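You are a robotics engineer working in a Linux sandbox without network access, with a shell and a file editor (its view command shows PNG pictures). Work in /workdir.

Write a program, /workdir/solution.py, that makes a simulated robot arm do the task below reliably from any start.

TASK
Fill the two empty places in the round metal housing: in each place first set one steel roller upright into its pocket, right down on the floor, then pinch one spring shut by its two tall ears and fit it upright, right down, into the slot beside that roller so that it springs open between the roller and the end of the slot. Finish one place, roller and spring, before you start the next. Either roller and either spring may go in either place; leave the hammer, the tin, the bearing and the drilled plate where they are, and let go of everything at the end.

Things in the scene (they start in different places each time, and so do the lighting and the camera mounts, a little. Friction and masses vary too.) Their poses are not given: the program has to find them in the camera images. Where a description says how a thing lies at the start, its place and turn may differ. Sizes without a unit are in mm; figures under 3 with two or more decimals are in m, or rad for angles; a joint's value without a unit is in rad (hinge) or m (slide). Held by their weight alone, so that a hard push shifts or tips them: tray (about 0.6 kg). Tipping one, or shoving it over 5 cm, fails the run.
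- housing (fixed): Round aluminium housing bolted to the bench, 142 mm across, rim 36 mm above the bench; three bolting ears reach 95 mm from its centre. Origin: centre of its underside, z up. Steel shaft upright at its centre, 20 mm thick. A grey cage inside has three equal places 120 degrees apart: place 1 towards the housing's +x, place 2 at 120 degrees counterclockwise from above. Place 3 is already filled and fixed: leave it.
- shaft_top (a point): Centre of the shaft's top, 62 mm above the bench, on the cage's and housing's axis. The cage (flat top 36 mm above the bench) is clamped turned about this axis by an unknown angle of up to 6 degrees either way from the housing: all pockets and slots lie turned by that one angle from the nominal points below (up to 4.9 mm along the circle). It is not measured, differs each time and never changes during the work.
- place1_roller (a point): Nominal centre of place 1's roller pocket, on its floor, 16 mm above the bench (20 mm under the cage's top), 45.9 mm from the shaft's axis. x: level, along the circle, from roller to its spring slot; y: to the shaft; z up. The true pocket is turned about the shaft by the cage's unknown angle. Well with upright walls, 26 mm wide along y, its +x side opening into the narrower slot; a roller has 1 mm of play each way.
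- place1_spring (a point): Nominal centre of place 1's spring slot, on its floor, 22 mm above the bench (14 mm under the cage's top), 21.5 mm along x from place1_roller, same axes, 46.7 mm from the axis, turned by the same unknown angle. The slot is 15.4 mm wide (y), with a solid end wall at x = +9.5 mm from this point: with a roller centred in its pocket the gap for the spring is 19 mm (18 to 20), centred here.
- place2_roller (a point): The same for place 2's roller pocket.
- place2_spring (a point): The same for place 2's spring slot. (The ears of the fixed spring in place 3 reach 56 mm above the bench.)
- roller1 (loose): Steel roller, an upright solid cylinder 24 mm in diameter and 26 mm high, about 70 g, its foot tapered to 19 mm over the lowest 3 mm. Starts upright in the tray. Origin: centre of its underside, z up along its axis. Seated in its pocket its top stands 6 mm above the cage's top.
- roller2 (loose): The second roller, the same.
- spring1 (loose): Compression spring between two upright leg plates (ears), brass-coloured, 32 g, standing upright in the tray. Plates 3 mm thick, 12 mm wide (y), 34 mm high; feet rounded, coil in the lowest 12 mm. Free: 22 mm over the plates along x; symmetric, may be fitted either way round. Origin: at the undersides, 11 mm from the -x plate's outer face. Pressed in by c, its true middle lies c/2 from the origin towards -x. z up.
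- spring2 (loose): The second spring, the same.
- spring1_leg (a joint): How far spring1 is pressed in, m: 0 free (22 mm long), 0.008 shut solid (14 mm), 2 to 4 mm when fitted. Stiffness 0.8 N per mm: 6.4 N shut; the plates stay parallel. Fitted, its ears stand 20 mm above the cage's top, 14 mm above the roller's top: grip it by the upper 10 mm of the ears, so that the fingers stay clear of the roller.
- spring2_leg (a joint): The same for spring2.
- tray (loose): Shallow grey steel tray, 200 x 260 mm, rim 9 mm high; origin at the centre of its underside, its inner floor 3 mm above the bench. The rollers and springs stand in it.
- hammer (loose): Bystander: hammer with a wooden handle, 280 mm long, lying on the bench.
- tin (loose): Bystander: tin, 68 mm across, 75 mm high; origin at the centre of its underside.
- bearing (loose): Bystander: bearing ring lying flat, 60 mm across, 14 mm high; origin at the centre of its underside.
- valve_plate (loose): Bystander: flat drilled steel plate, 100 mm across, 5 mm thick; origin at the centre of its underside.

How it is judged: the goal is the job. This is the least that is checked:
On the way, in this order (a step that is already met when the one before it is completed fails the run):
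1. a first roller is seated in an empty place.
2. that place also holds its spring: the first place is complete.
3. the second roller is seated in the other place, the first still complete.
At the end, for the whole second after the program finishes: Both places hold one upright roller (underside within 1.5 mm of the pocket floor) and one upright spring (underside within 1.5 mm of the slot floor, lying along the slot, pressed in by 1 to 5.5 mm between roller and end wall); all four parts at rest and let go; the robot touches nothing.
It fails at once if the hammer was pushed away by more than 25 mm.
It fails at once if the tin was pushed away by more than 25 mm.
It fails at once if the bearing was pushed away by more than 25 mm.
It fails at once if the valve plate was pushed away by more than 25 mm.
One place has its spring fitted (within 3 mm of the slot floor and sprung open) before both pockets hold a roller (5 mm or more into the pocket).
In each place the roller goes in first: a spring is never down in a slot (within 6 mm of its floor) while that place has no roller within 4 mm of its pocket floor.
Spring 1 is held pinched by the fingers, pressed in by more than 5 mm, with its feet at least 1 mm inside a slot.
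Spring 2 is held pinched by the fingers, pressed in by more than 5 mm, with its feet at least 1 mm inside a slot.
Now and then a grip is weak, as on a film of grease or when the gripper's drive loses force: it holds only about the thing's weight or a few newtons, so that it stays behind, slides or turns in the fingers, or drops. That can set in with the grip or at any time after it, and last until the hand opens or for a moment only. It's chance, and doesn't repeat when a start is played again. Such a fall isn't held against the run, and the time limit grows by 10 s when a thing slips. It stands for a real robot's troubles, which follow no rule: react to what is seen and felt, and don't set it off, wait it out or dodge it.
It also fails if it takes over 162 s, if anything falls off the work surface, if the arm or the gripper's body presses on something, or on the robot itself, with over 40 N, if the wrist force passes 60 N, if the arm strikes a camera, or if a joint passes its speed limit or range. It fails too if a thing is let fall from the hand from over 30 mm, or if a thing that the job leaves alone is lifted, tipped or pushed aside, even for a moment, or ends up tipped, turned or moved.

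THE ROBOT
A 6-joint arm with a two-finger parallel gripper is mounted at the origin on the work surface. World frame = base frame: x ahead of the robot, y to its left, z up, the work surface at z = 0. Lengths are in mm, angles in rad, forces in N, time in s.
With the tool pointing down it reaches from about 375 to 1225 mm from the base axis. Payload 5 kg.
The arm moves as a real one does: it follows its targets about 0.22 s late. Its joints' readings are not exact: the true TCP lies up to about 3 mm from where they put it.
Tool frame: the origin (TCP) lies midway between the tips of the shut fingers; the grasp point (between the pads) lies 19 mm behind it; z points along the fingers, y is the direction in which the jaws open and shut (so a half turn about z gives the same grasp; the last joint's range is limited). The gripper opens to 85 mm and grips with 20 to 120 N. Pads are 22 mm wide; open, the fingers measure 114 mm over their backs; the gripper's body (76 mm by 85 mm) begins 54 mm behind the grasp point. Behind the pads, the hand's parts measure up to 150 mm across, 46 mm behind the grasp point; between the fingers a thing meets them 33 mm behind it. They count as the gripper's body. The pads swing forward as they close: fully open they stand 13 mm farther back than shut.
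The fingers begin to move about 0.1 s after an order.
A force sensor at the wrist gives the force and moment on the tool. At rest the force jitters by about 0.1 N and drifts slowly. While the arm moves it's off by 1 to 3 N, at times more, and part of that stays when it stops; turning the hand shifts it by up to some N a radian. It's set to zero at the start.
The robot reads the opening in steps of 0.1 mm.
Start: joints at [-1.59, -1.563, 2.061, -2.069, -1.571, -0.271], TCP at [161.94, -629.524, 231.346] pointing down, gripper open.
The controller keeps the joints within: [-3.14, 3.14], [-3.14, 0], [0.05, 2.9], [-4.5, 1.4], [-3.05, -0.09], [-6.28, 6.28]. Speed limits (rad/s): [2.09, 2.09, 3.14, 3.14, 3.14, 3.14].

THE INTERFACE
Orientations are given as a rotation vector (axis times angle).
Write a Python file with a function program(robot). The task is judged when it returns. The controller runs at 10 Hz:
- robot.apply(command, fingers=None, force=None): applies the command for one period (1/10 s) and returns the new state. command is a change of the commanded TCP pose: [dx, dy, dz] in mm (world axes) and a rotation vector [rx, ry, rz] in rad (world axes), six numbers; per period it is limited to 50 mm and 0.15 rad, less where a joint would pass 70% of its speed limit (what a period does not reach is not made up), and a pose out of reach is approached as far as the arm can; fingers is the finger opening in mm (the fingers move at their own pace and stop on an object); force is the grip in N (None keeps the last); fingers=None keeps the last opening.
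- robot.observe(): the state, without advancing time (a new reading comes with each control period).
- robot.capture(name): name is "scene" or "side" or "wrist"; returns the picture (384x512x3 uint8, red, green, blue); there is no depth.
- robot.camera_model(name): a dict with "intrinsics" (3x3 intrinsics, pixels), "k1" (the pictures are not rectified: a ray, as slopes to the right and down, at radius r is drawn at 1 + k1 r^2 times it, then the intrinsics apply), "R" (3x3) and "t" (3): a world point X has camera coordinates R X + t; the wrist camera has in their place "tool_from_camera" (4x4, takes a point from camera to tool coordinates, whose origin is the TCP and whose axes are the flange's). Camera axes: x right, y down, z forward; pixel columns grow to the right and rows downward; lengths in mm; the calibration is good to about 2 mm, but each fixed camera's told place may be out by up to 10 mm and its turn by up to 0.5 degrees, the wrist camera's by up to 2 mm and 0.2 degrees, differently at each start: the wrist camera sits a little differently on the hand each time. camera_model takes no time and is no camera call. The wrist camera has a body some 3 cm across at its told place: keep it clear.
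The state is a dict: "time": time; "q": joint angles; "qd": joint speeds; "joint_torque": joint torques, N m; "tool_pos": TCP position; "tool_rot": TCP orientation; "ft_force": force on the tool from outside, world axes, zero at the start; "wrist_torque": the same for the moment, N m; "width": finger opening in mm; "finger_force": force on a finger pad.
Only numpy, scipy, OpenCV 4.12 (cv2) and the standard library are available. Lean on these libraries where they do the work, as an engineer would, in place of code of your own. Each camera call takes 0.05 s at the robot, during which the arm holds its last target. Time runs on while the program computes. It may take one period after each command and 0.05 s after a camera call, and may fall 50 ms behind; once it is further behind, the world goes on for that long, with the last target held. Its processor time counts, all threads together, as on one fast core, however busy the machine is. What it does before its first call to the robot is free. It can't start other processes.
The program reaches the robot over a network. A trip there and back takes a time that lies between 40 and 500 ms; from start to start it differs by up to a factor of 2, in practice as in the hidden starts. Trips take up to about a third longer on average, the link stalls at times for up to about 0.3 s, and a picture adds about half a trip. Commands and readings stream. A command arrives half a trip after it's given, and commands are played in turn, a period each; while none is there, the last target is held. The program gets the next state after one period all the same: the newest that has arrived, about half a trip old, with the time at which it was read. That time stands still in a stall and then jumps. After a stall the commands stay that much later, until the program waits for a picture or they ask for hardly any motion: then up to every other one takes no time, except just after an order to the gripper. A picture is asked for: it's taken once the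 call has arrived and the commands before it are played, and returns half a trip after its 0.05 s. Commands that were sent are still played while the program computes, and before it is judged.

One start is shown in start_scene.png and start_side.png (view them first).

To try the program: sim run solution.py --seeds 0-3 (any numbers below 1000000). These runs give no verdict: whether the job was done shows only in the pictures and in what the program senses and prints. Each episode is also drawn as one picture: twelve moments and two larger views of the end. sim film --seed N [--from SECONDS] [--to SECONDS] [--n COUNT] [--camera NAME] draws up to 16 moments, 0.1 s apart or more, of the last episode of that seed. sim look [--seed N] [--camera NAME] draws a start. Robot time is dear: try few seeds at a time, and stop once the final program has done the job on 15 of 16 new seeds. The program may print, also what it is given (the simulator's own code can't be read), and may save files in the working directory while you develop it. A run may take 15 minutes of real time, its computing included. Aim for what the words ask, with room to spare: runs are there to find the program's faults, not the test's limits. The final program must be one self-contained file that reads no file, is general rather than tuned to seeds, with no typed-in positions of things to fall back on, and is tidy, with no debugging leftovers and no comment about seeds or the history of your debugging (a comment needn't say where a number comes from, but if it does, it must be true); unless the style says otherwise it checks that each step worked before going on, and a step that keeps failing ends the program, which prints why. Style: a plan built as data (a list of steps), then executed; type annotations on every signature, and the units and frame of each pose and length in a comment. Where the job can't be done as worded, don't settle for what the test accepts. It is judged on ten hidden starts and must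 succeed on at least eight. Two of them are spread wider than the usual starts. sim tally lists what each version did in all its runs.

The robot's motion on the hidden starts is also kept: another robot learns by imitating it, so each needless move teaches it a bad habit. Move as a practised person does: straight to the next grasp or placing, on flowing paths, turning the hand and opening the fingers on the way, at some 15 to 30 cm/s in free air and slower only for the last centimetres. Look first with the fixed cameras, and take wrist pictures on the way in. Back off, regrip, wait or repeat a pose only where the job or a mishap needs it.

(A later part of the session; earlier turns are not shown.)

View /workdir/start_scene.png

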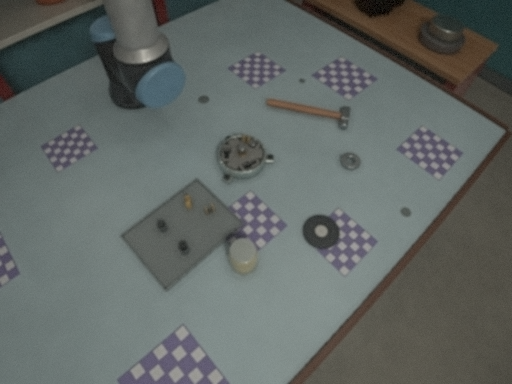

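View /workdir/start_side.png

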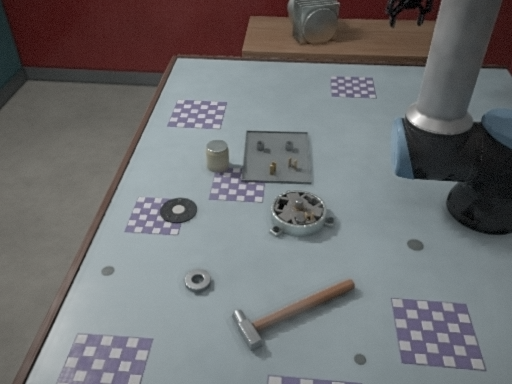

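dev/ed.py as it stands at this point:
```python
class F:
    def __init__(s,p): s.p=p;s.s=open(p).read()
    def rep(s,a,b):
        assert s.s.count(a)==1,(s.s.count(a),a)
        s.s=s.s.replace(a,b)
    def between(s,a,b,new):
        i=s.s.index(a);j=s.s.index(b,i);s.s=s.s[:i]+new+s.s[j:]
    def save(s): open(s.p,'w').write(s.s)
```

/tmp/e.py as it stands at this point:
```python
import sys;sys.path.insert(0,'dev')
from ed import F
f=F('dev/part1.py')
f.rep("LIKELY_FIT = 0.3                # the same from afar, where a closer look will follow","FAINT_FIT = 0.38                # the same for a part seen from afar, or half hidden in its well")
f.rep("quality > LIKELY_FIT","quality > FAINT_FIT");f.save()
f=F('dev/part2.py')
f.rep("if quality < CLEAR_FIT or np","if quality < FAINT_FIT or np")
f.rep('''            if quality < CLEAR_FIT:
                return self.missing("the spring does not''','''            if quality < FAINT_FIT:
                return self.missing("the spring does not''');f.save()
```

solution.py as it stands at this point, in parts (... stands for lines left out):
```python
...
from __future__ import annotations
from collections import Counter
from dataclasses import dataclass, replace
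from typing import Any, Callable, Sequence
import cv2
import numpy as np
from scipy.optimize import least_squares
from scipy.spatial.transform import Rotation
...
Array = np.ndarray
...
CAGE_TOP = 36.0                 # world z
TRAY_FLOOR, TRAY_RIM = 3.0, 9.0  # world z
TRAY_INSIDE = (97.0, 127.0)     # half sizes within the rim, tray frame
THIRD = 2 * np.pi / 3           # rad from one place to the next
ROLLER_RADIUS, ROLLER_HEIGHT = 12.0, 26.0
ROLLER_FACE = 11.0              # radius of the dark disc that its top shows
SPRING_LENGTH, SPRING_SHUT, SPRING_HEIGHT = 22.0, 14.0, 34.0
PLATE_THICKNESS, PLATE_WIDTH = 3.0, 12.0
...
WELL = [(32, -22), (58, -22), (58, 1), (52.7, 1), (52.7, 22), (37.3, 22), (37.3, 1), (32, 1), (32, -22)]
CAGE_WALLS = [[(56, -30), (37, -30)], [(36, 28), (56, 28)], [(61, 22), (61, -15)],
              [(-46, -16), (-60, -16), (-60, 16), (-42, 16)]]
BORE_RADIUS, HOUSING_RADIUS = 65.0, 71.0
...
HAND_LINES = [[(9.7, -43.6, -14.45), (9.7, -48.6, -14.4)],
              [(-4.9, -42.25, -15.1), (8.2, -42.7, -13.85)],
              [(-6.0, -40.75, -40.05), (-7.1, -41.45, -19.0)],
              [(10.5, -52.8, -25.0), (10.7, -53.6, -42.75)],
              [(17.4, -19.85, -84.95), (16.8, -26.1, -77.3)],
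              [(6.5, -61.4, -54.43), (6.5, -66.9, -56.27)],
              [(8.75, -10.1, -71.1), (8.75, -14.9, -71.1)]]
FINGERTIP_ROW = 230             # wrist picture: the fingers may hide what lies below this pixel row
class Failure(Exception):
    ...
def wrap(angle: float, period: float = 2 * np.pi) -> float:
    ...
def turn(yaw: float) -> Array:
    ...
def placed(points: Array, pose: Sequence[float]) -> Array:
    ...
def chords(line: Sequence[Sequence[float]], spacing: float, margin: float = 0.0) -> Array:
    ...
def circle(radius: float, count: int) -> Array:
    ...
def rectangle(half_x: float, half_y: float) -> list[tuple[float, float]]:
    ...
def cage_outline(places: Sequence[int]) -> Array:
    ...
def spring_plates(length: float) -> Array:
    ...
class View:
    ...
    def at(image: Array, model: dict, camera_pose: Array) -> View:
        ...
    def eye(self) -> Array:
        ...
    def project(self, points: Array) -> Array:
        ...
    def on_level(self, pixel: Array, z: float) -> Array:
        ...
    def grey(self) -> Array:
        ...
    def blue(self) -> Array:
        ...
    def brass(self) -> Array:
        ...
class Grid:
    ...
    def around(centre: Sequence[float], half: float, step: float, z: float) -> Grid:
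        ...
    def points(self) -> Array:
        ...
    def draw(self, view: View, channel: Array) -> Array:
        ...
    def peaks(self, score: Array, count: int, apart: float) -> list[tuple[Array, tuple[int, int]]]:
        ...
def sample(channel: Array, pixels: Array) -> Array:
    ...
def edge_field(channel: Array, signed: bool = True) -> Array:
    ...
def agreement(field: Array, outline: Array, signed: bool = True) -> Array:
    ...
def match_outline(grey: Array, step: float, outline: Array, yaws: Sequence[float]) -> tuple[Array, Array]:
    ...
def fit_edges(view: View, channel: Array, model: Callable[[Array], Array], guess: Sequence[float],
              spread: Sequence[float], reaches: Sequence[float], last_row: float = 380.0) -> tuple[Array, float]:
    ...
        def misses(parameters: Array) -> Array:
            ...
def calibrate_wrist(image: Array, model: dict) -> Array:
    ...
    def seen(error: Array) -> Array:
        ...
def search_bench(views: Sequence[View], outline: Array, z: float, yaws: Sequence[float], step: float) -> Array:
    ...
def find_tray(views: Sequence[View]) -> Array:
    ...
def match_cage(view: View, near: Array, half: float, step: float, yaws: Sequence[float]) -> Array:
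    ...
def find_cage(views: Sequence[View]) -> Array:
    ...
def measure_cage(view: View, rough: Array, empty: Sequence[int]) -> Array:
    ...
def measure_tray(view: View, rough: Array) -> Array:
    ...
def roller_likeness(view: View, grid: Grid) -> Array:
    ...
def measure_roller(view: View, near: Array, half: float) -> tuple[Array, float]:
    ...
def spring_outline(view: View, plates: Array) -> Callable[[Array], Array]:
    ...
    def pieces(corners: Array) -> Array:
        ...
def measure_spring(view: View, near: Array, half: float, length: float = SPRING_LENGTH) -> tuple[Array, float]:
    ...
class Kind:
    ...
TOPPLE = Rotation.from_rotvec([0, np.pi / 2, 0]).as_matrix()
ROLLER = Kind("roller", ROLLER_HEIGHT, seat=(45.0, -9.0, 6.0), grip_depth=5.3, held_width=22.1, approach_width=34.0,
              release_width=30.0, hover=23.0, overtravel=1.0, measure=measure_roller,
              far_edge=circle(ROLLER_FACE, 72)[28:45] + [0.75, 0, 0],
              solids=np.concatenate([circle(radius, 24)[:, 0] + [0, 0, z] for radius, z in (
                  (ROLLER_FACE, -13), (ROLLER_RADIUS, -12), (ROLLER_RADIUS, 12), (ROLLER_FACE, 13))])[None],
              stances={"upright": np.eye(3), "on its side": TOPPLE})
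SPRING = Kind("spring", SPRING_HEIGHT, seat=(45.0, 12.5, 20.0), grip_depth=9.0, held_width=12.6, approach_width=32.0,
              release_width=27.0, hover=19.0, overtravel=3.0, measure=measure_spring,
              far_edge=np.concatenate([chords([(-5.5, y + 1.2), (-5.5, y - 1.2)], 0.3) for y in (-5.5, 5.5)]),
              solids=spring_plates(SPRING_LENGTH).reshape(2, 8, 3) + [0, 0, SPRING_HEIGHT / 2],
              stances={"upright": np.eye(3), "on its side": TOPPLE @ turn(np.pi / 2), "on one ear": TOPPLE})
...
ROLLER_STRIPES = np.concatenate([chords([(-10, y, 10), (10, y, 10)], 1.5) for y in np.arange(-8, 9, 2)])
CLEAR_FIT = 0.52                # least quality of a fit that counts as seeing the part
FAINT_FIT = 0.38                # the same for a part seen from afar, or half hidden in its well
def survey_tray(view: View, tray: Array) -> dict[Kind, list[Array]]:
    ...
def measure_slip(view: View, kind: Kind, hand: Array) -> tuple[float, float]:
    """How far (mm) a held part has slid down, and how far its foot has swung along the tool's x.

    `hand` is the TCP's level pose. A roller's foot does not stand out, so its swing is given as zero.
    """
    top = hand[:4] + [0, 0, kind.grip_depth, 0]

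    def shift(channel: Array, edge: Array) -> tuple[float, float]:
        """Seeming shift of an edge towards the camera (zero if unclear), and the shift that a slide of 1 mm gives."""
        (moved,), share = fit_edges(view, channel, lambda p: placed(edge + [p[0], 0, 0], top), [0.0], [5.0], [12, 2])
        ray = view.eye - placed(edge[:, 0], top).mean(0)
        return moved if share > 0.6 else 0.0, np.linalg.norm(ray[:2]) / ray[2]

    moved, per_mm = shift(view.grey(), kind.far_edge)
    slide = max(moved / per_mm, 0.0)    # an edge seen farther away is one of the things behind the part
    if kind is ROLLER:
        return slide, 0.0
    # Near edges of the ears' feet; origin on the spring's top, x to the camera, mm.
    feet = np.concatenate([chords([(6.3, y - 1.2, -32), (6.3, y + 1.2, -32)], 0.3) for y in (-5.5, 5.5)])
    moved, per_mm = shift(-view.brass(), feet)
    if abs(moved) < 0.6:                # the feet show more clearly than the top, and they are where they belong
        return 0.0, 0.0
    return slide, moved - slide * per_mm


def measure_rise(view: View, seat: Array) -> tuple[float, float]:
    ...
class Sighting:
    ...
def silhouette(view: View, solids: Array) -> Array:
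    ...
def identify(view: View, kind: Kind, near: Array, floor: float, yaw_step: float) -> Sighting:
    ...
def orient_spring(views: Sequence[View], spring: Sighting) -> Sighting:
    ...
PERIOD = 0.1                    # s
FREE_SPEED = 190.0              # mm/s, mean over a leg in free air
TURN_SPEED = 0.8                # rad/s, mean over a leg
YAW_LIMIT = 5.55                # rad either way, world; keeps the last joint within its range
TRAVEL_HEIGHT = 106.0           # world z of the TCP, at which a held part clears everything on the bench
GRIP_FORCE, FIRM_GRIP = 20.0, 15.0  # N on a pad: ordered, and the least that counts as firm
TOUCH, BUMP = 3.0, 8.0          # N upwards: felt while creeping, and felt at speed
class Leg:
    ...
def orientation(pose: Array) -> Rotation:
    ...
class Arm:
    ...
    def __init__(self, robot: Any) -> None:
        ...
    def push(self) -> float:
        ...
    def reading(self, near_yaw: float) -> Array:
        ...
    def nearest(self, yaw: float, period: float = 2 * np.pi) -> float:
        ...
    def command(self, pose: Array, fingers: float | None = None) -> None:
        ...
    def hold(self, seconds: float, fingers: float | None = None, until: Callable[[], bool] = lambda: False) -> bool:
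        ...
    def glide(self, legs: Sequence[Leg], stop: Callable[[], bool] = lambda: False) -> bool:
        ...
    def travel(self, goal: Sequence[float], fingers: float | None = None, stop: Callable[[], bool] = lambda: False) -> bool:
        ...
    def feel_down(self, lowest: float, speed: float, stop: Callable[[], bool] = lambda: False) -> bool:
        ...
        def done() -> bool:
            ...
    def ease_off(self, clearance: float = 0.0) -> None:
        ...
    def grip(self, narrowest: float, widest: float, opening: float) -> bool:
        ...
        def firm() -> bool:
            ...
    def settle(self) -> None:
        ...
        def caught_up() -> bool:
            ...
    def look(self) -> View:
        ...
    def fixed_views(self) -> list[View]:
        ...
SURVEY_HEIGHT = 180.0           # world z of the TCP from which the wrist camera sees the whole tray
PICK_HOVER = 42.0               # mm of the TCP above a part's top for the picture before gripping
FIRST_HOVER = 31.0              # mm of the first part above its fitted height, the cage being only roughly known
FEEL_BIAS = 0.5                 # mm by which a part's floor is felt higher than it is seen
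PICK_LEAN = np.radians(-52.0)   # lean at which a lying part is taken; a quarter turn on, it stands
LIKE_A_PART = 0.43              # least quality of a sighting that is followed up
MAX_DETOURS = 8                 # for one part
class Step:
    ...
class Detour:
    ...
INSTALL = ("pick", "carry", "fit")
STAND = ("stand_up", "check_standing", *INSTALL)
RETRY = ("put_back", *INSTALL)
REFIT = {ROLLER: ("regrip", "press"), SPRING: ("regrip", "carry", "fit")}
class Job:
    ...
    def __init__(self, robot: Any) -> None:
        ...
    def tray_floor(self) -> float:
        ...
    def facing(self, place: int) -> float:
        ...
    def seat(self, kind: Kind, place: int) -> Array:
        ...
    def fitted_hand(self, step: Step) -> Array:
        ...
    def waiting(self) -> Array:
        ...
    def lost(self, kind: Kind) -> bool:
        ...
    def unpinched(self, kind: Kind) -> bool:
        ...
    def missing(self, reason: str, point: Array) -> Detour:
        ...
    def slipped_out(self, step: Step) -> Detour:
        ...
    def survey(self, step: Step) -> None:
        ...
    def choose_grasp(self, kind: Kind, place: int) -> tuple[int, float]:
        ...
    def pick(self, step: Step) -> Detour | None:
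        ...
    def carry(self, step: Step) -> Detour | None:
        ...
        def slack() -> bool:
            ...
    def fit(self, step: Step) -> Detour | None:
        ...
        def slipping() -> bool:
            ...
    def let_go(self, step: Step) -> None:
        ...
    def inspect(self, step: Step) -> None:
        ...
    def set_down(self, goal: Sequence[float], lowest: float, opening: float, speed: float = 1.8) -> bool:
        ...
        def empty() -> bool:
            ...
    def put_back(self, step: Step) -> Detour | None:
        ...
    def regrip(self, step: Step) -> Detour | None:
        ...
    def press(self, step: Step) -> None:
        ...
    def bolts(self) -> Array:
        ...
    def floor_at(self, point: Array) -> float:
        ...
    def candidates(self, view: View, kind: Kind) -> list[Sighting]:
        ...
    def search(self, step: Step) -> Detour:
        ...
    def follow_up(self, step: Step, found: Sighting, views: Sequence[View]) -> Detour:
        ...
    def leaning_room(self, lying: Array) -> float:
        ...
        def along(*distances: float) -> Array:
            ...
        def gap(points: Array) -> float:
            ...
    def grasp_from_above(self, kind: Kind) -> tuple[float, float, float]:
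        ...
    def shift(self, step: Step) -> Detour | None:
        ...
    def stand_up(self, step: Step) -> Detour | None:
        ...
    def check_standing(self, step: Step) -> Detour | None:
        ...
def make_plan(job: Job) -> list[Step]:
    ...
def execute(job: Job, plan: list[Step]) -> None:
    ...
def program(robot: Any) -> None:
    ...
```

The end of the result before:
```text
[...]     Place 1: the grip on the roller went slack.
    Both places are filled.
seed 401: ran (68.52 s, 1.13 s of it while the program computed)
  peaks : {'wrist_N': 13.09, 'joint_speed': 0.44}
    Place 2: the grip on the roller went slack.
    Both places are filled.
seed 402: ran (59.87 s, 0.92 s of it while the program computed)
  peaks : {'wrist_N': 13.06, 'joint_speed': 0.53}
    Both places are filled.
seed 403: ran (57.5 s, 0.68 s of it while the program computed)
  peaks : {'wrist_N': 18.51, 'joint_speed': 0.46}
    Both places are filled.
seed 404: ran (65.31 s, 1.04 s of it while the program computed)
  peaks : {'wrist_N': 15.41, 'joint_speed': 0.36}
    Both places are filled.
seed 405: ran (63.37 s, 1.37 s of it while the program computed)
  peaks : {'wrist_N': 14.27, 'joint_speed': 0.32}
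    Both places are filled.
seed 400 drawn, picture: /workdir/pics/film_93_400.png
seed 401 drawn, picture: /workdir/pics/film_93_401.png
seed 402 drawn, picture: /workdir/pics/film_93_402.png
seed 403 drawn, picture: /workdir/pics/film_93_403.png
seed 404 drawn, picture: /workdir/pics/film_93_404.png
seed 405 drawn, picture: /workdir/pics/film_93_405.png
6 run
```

```bash
cd /workdir && sim run solution.py --seeds 406-410 | grep -v -e printed: -e drawn | sed 's/(forces smoothed.*limit)//'
```

```text
seed 406: ran (72.03 s, 1.1 s of it while the program computed)
  peaks : {'wrist_N': 12.52, 'joint_speed': 0.46}
    Place 2: the grip on the roller went slack.
    Place 2: the roller stayed behind.
    Place 1: the grip on the roller went slack.
    Place 1: the roller stayed behind.
    Both places are filled.
seed 407: ran (62.23 s, 1.09 s of it while the program computed)
  peaks : {'wrist_N': 16.76, 'joint_speed': 0.42}
    Both places are filled.
seed 408: ran (50.85 s, 1.02 s of it while the program computed)
  peaks : {'wrist_N': 13.67, 'joint_speed': 0.45}
    Both places are filled.
seed 409: ran (56.48 s, 1.12 s of it while the program computed)
  peaks : {'wrist_N': 16.67, 'joint_speed': 0.4}
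    Both places are filled.
seed 410: ran (64.94 s, 1.04 s of it while the program computed)
  peaks : {'wrist_N': 18.98, 'joint_speed': 0.4}
    Both places are filled.
5 run
```

```bash
cd /workdir && sim run solution.py --seeds 411-415 | grep -v -e printed: -e drawn | sed 's/(forces smoothed.*limit)//'; python3 -c "
import cv2,glob,numpy as np
T=[]
for s in range(400,416):
    im=cv2.imread(glob.glob(f'pics/film_*_{s}.png')[-1])[700:980,140:420];im=cv2.resize(np.clip(im*1.3,0,255).astype(np.uint8),None,fx=1.6,fy=1.6,interpolation=cv2.INTER_CUBIC);cv2.putText(im,str(s),(5,22),0,.7,(0,255,255),2);T.append(im)
cv2.imwrite('m1.png',np.vstack([np.hstack(T[i:i+4]) for i in range(0,16,4)]))"; sim tally | tail -7
```

View /workdir/m1.png

```text
seed 411: ran (64.21 s, 1.07 s of it while the program computed)
  peaks : {'wrist_N': 13.8, 'joint_speed': 0.33}
    Both places are filled.
seed 412: ran (62.98 s, 0.98 s of it while the program computed)
  peaks : {'wrist_N': 14.44, 'joint_speed': 0.54}
    Both places are filled.
seed 413: ran (61.21 s, 0.94 s of it while the program computed)
  peaks : {'wrist_N': 13.02, 'joint_speed': 0.42}
    Both places are filled.
seed 414: ran (59.48 s, 1.12 s of it while the program computed)
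  peaks : {'wrist_N': 17.81, 'joint_speed': 0.39}
    Both places are filled.
seed 415: stopped at 16.28 s: the force at the wrist passed 60 N (16.28 s, 0.79 s of it while the program computed)
  peaks : {'wrist_N': 60.19, 'joint_speed': 0.26}
5 run
version 14, solution.py: 16 runs, on seeds 100-115; peak wrist force 22 N, highest fall 0 mm, largest shift of a thing to be left alone 0 mm
version 15, dev/run.py: 2 runs, on seeds 110,112; peak wrist force 25 N, highest fall 0 mm, largest shift of a thing to be left alone 0 mm
version 16, solution.py: 4 runs, on seeds 200-203; peak wrist force 17 N, highest fall 0 mm, largest shift of a thing to be left alone 0 mm
version 17, dev/run.py: 1 runs, on seeds 200; peak wrist force 4 N, highest fall 0 mm, largest shift of a thing to be left alone 0 mm
version 18, dev/run.py: 2 runs, on seeds 200,301; peak wrist force 14 N, highest fall 0 mm, largest shift of a thing to be left alone 0 mm
version 19, solution.py: 6 runs, on seeds 300-305; peak wrist force 14 N, highest fall 0 mm, largest shift of a thing to be left alone 0 mm
version 20, solution.py as it stands: 16 runs, on seeds 400-415; peak wrist force 60 N, highest fall 0 mm, largest shift of a thing to be left alone 0 mm
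```

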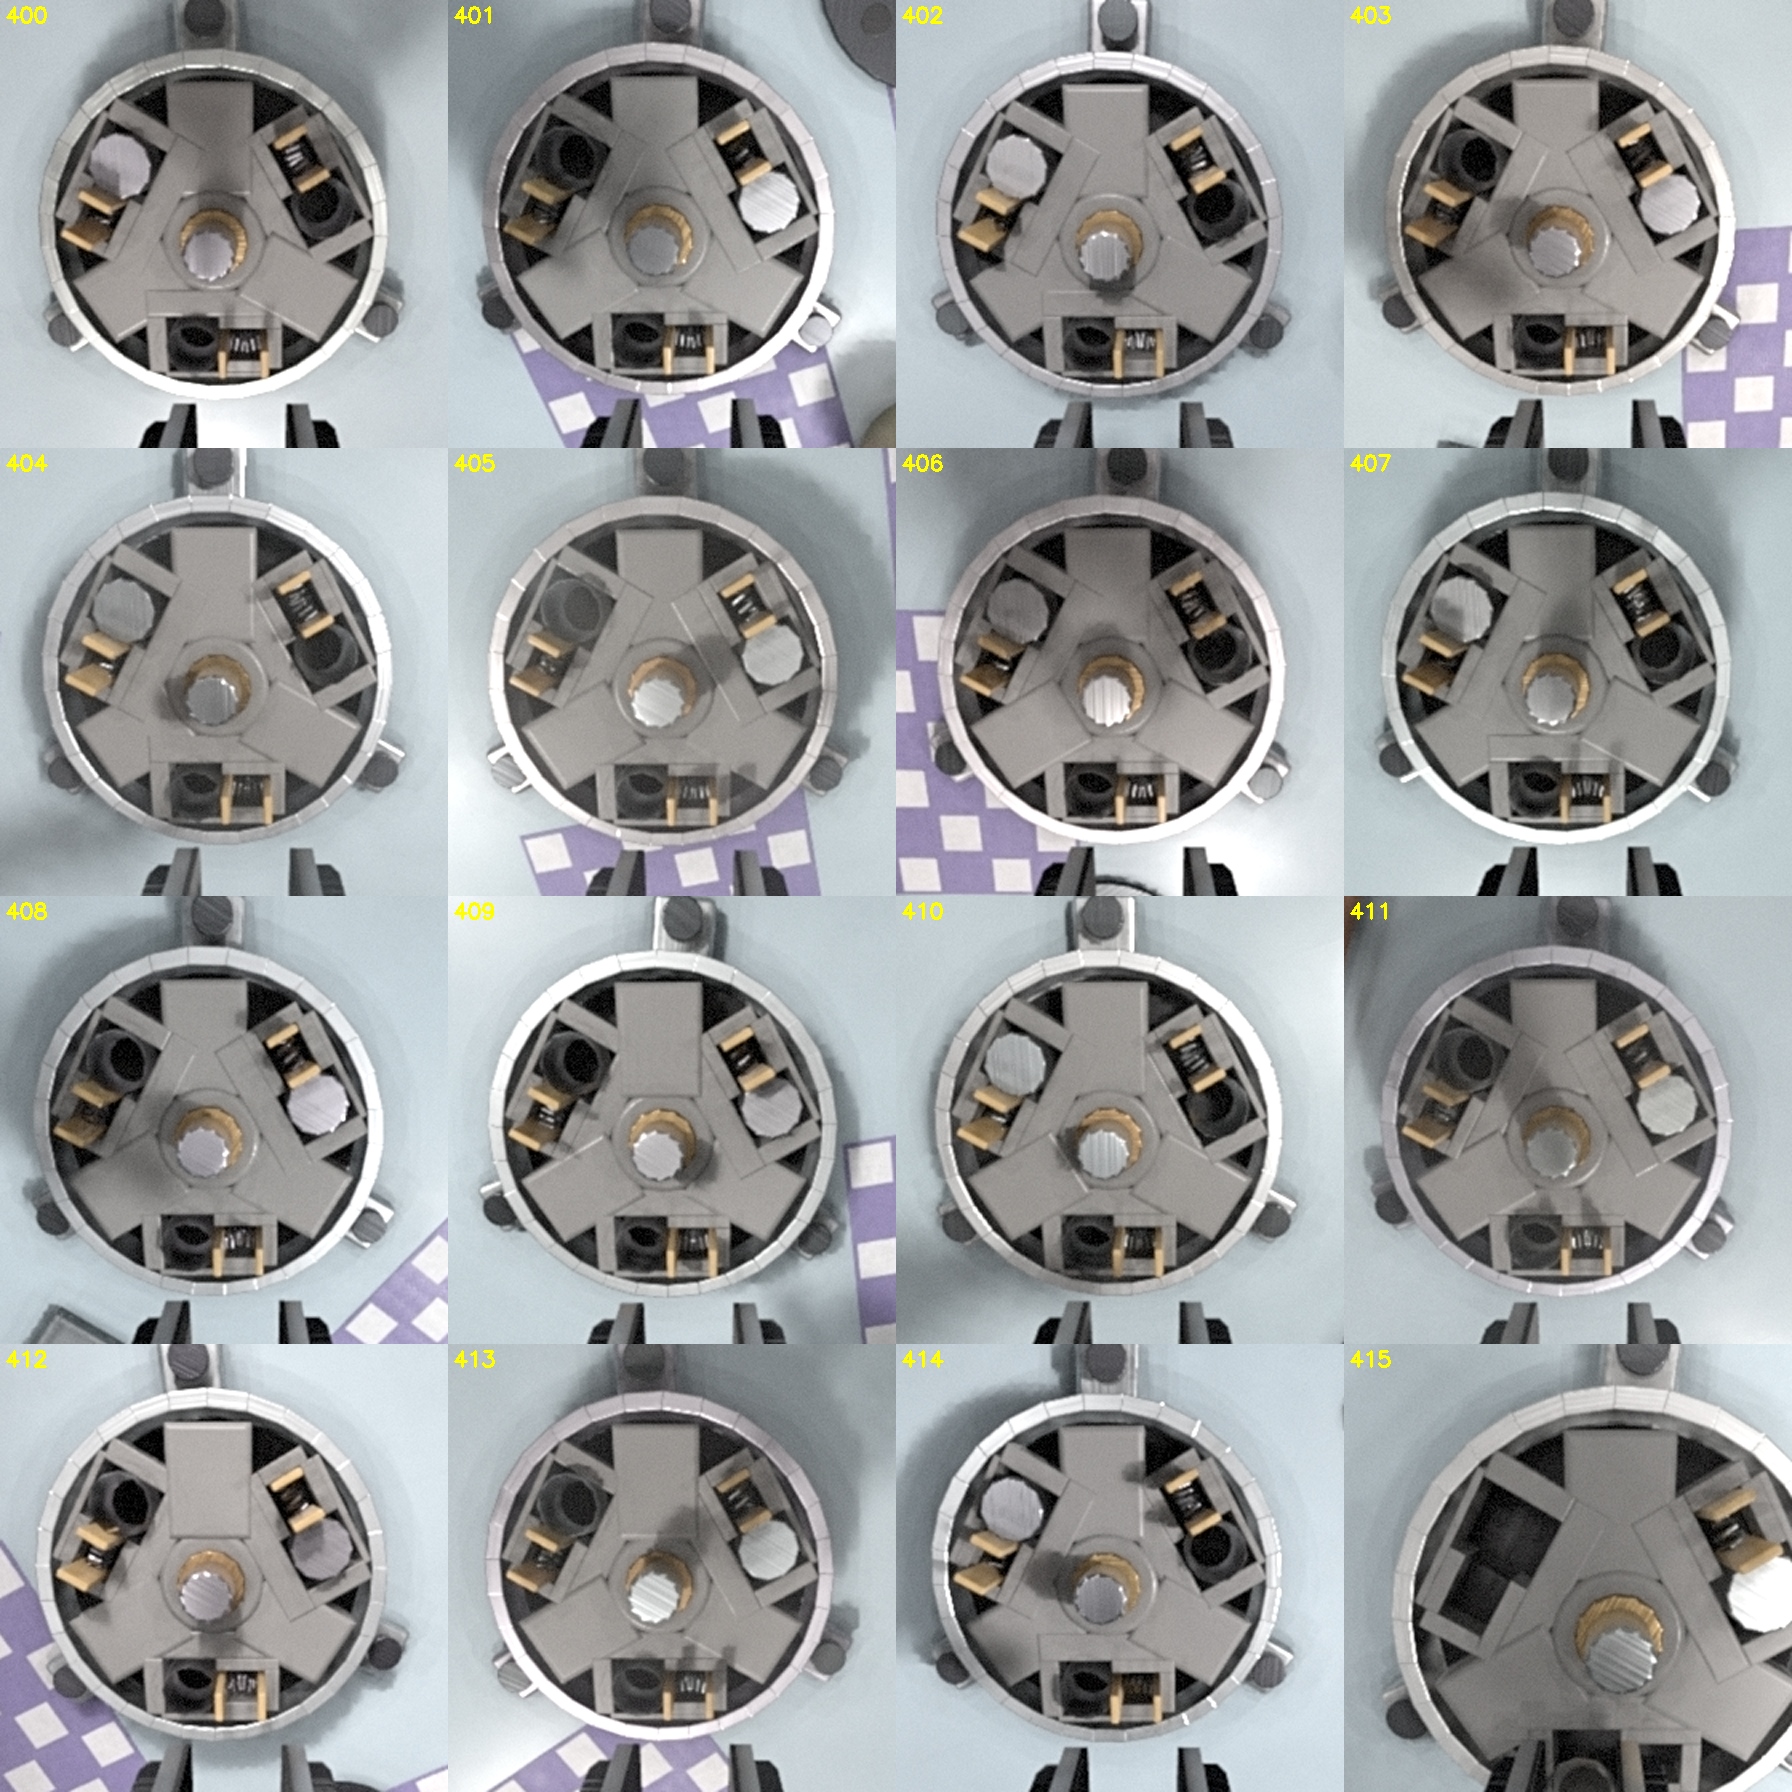

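```bash
cd /workdir && sim film --seed 415 --from 14.0 --to 16.28 --n 12 --camera wrist; ls -t pics | head -3
```

```text
picture: /workdir/pics/part_2_415.png
part_2_415.png
film_103_415.png
film_103_414.png
```

View /workdir/pics/part_2_415.png

View /workdir/pics/film_103_415.png

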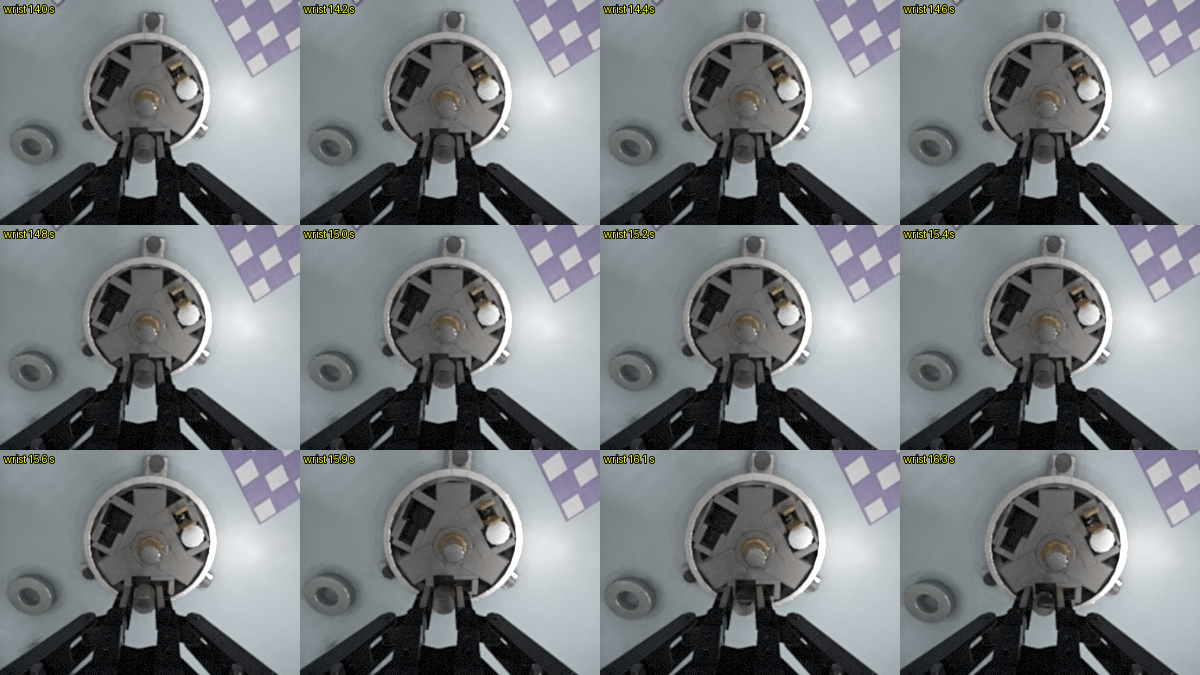

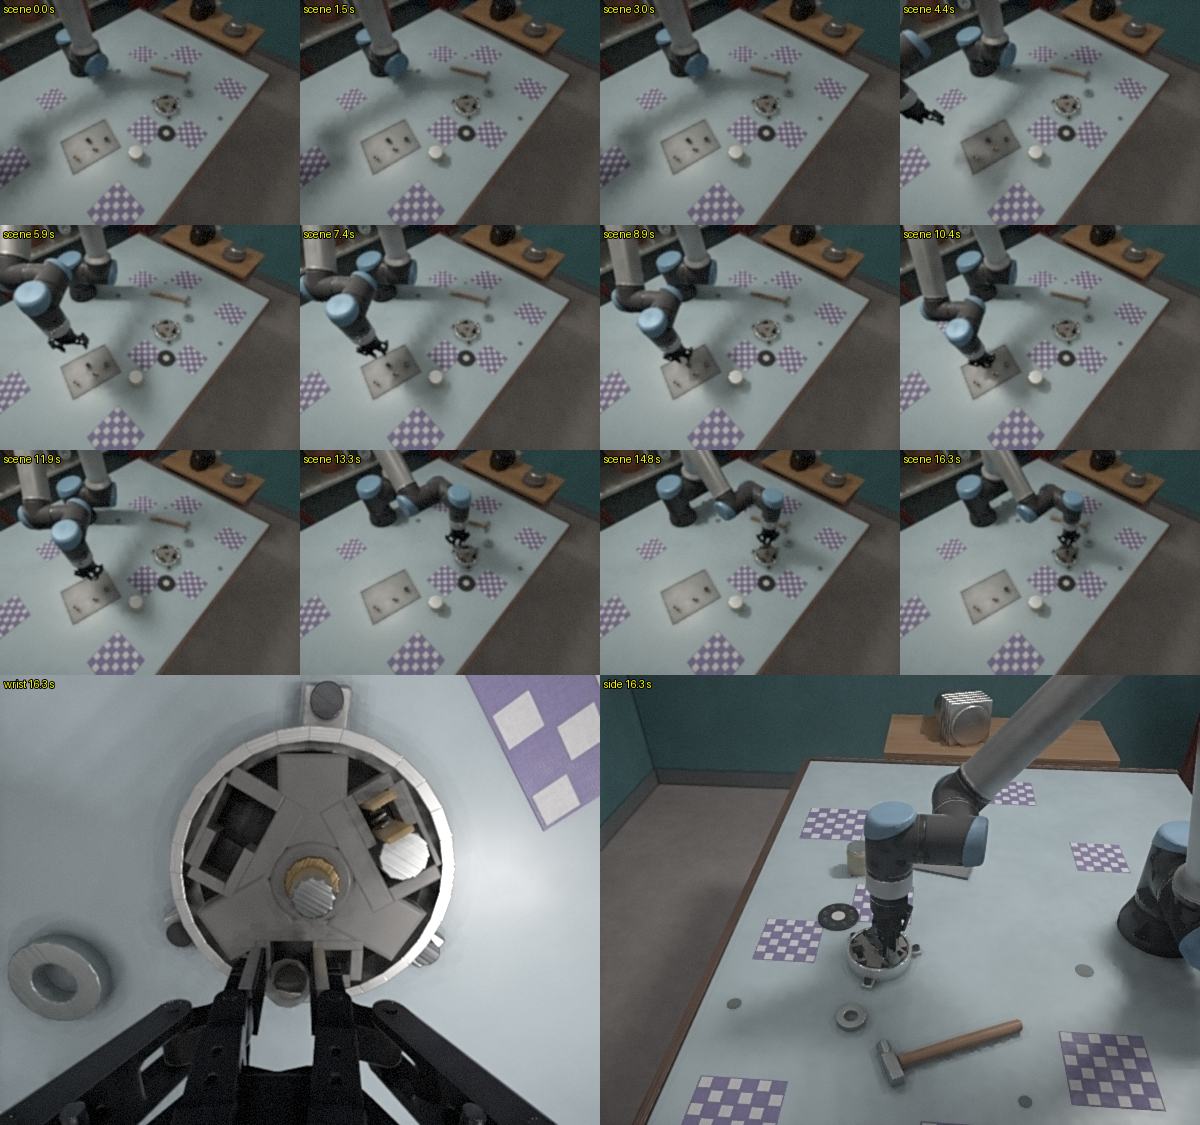

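```bash
cd /workdir && sim film --seed 415 --from 15.58 --to 16.28 --n 8 --camera wrist; python3 -c "
import cv2,glob,numpy as np,os
f=max(glob.glob('pics/part_*_415.png'),key=os.path.getmtime);im=cv2.imread(f);print(im.shape)
W=im.shape[1]//4;H=W*3//4
T=[cv2.resize(np.clip(im[r*H+int(.5*H):r*H+int(.85*H),c*W+int(.35*W):c*W+int(.63*W)]*1.8,0,255).astype(np.uint8),(450,420),interpolation=cv2.INTER_CUBIC) for r in range(2) for c in range(4)]
cv2.imwrite('m1.png',np.vstack([np.hstack(T[:4]),np.hstack(T[4:])]))"
```

View /workdir/m1.png

```text
picture: /workdir/pics/part_3_415.png
(900, 1200, 3)
```

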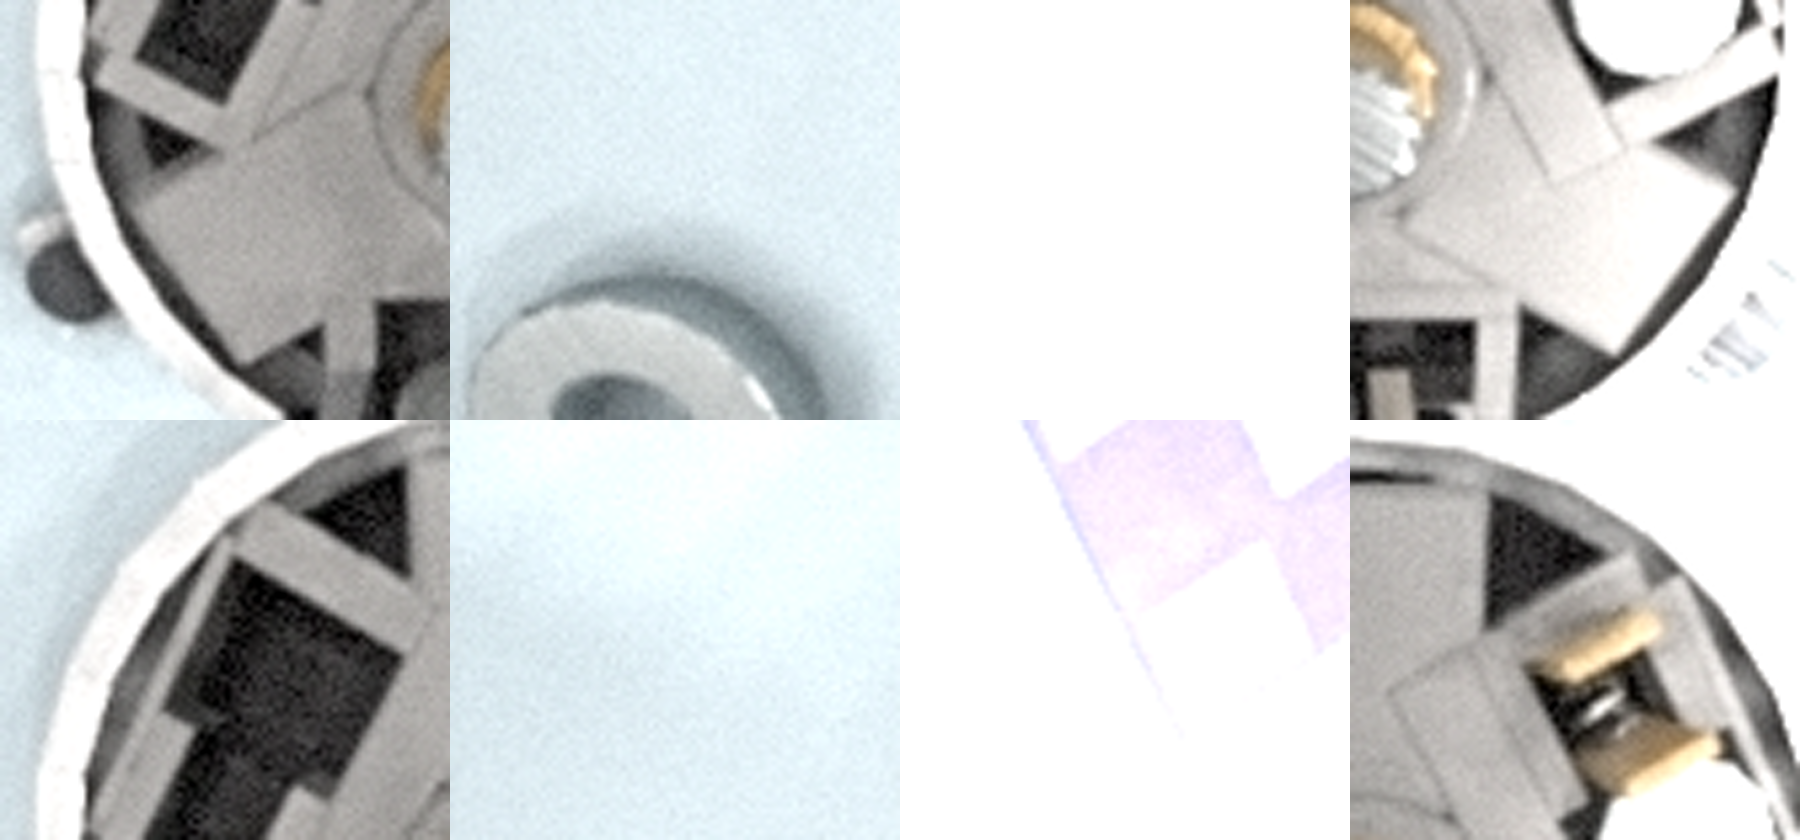

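```bash
cd /workdir && python3 -c "
import cv2,numpy as np
im=cv2.imread('pics/part_3_415.png');W=400;H=300
T=[cv2.resize(np.clip(im[r*H+int(.5*H):r*H+int(.85*H),c*W+int(.35*W):c*W+int(.63*W)]*1.8,0,255).astype(np.uint8),(450,420),interpolation=cv2.INTER_CUBIC) for r in range(3) for c in range(3)]
cv2.imwrite('m1.png',np.vstack([np.hstack(T[:4]),np.hstack(T[4:8])]))"
```

View /workdir/m1.png

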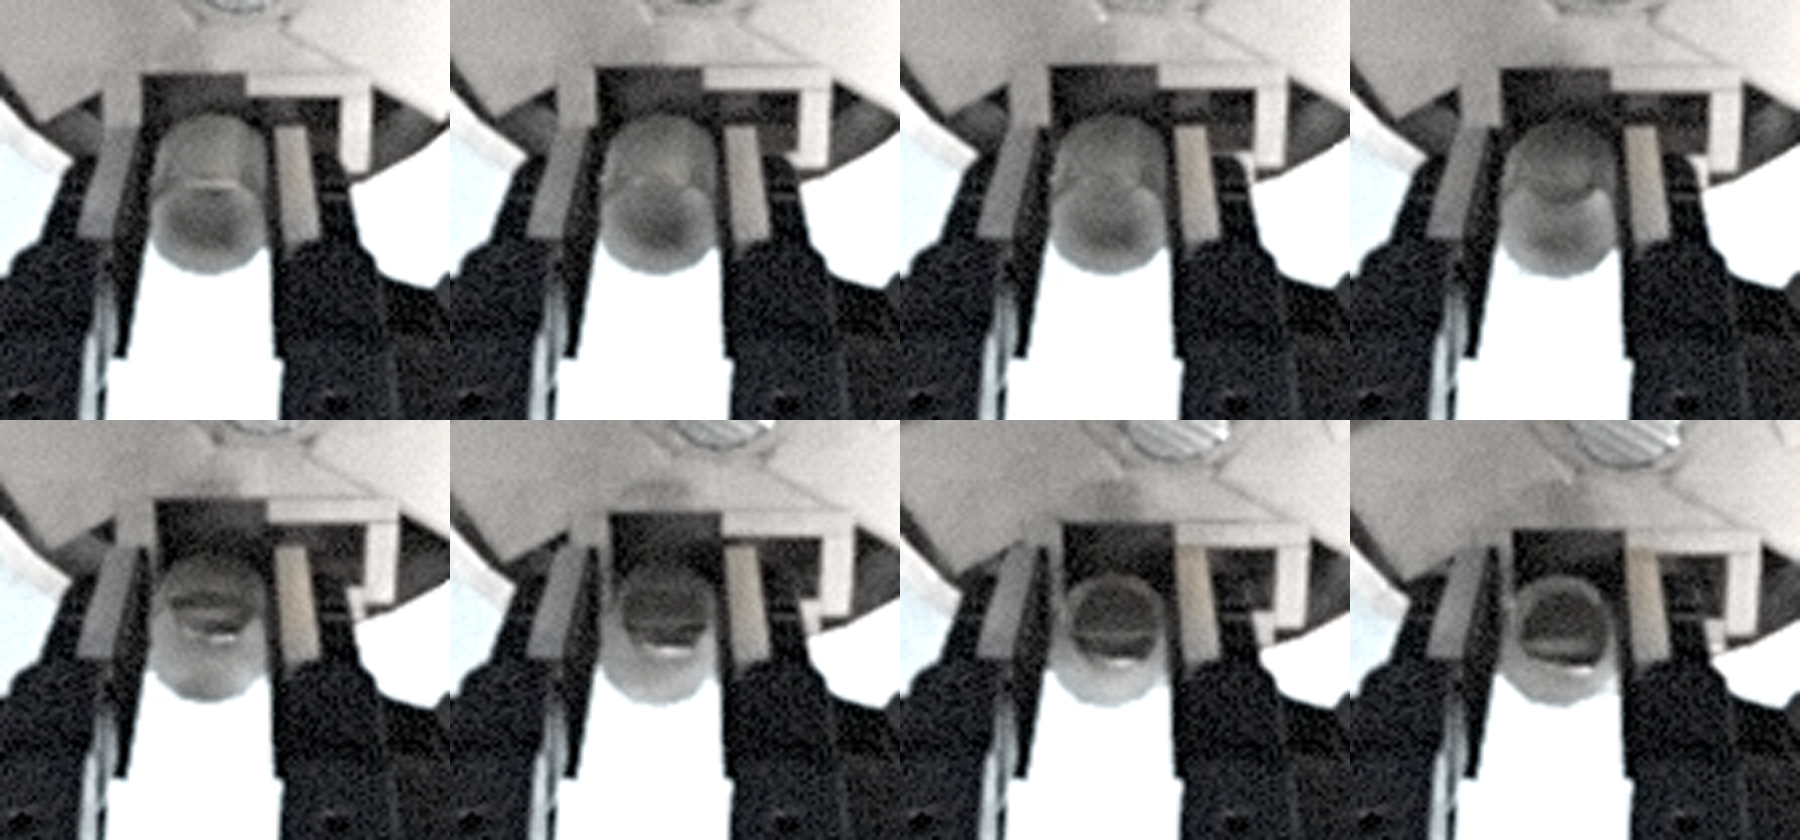

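```bash
cd /workdir && sim film --seed 415 --from 8.6 --to 15.6 --n 9 --camera wrist; ls -t pics | head -1; python3 -c "
import pickle,cv2,numpy as np
T=[]
for k in ('450108','412825','409597'):
    d=pickle.load(open(f'data/run_{k}.pkl','rb'));i=[s[3] for s in d['snaps'] if s[0]=='fit'][0];T.append(cv2.resize(d['pics'][i][1][...,::-1],(400,300),interpolation=cv2.INTER_AREA))
import glob,os
im=cv2.imread(max(glob.glob('pics/part_*_415.png'),key=os.path.getmtime))
cv2.imwrite('m1.png',cv2.resize(np.clip(np.vstack([im,np.hstack(T)])*1.3,0,255).astype(np.uint8),None,fx=1.5,fy=1.5,interpolation=cv2.INTER_CUBIC))"
```

View /workdir/m1.png

```text
picture: /workdir/pics/part_4_415.png
part_4_415.png
```

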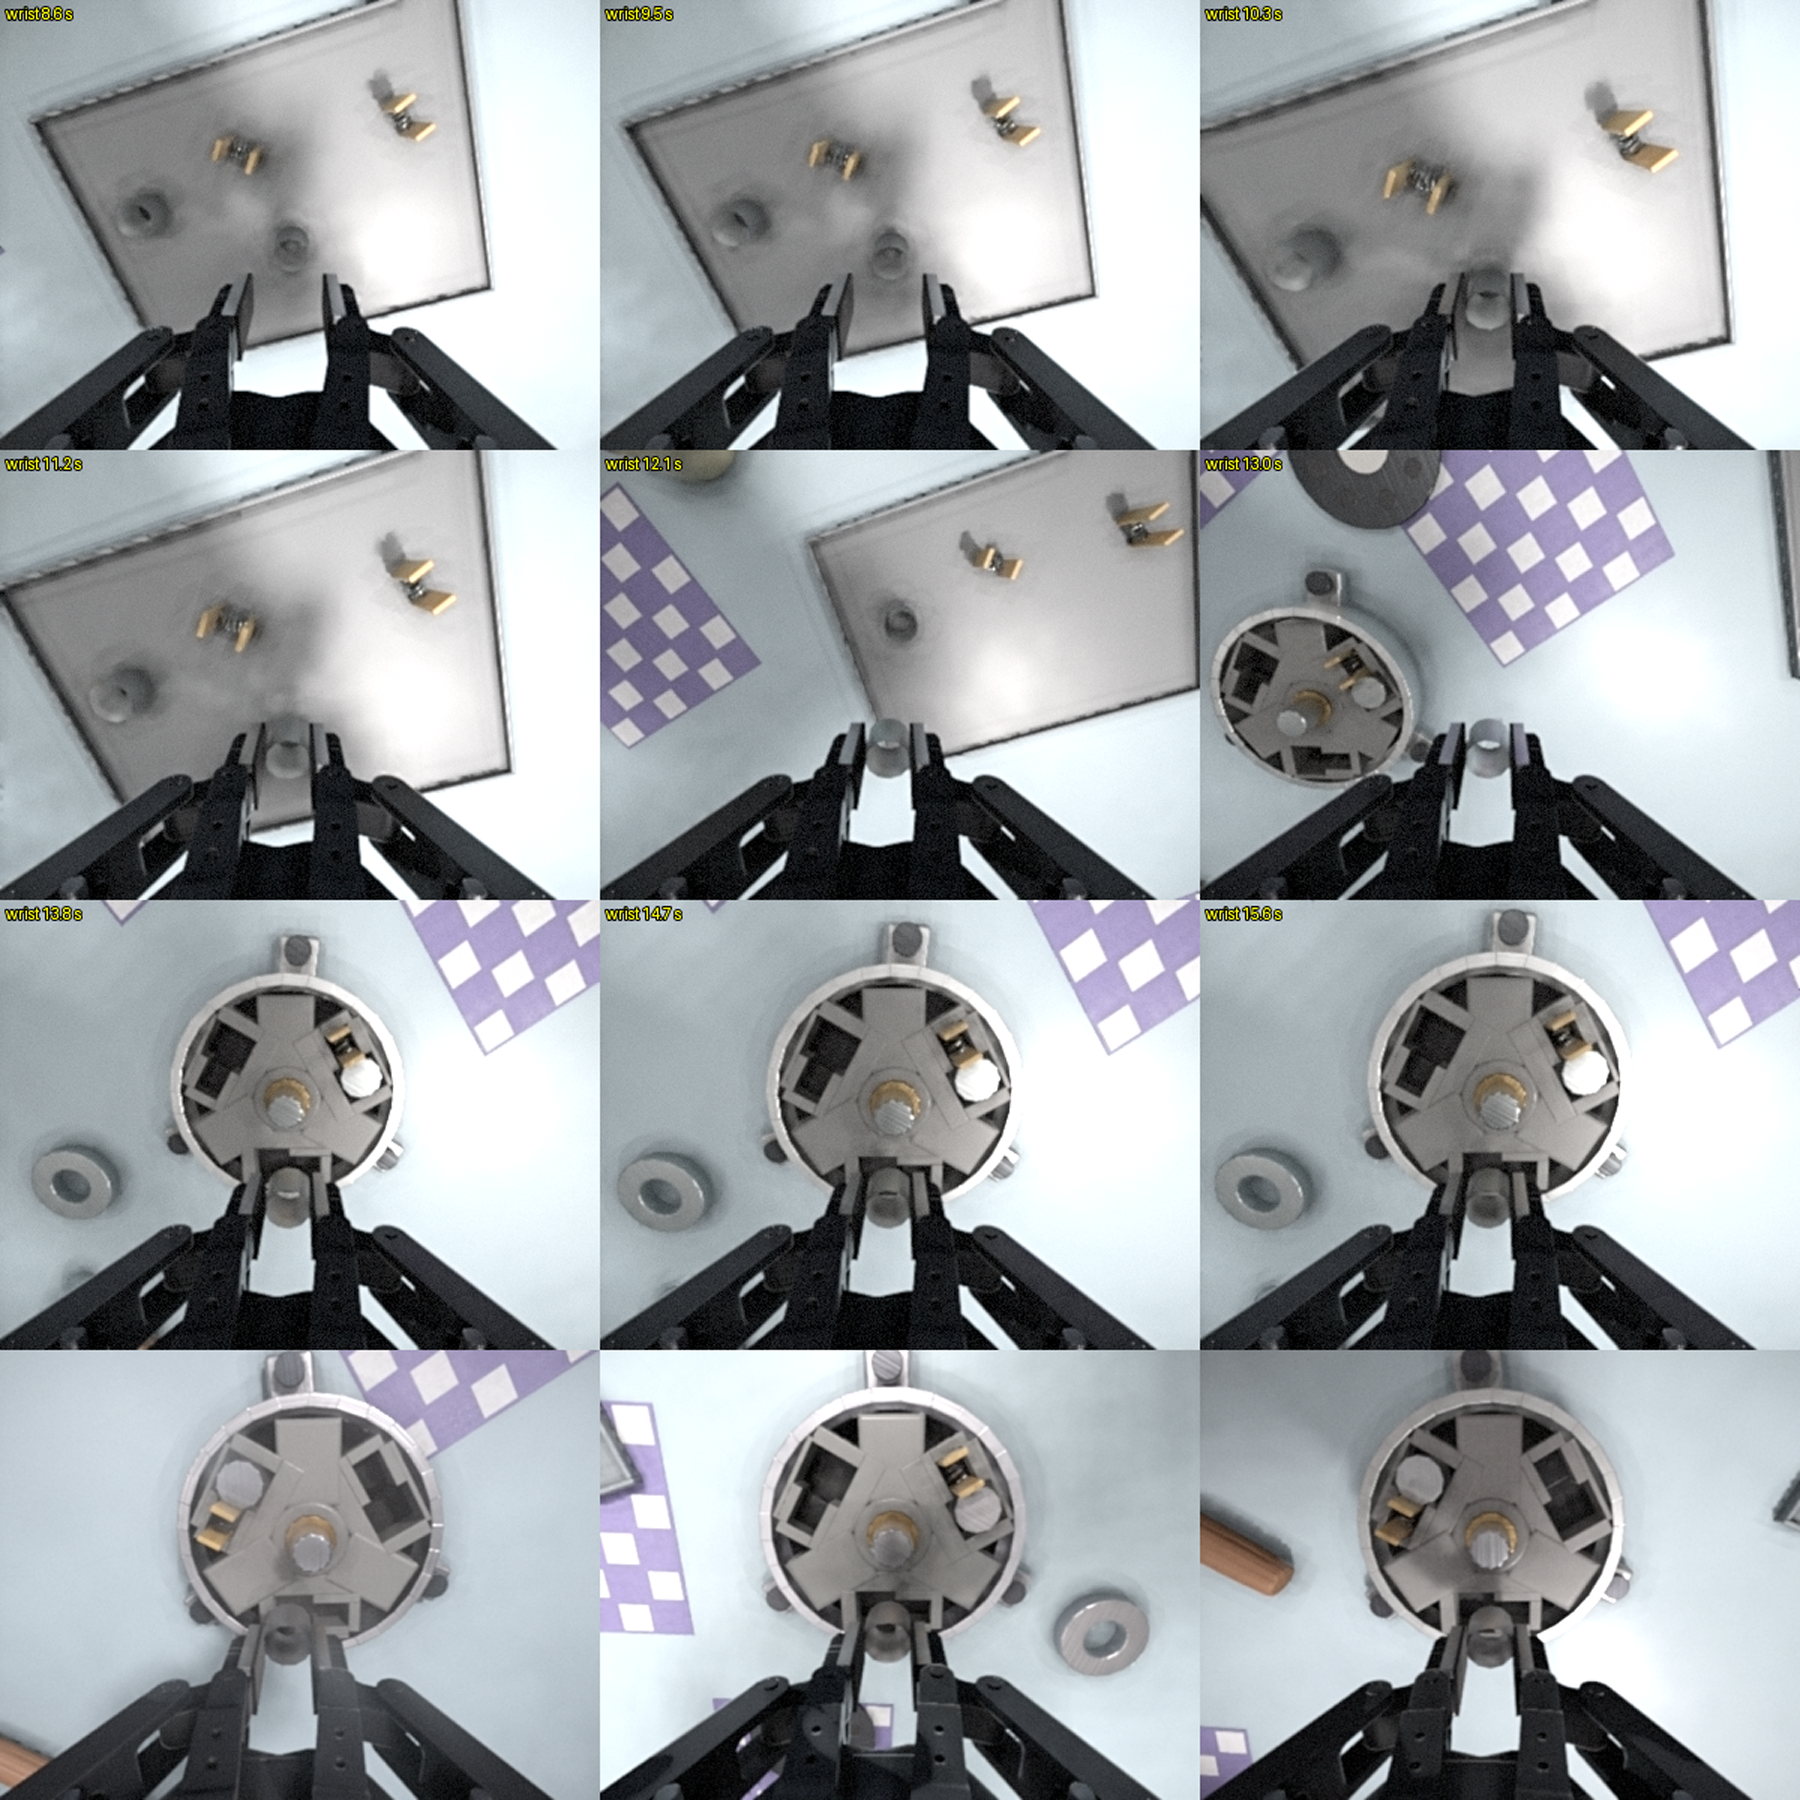

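```bash
cd /workdir && cp solution.py /tmp/tested.py && python3 - <<'E'
import sys,ast;sys.path.insert(0,'dev')
from ed import F
f=F('dev/part1.py');f.rep("# an edge seen farther away is one of the things behind the part","# a shift away from the camera is not a slide, and is ignored");f.save()
s=open('dev/part1.py').read()+open('dev/part2.py').read();open('solution.py','w').write(s)
t=ast.parse(s);print('same code:',ast.dump(t)==ast.dump(ast.parse(open('/tmp/tested.py').read())))
print('unannotated:',[n.name for n in ast.walk(t) if isinstance(n,ast.FunctionDef) and (n.returns is None or any(a.annotation is None and a.arg!='self' for a in n.args.args))])
E
diff /tmp/tested.py solution.py; grep -n -i "seed\|debug\|open(" solution.py; awk 'length>125' solution.py
```

```text
same code: True
unannotated: []
481c481
<     slide = max(moved / per_mm, 0.0)    # an edge seen farther away is one of the things behind the part
---
>     slide = max(moved / per_mm, 0.0)    # a shift away from the camera is not a slide, and is ignored
```

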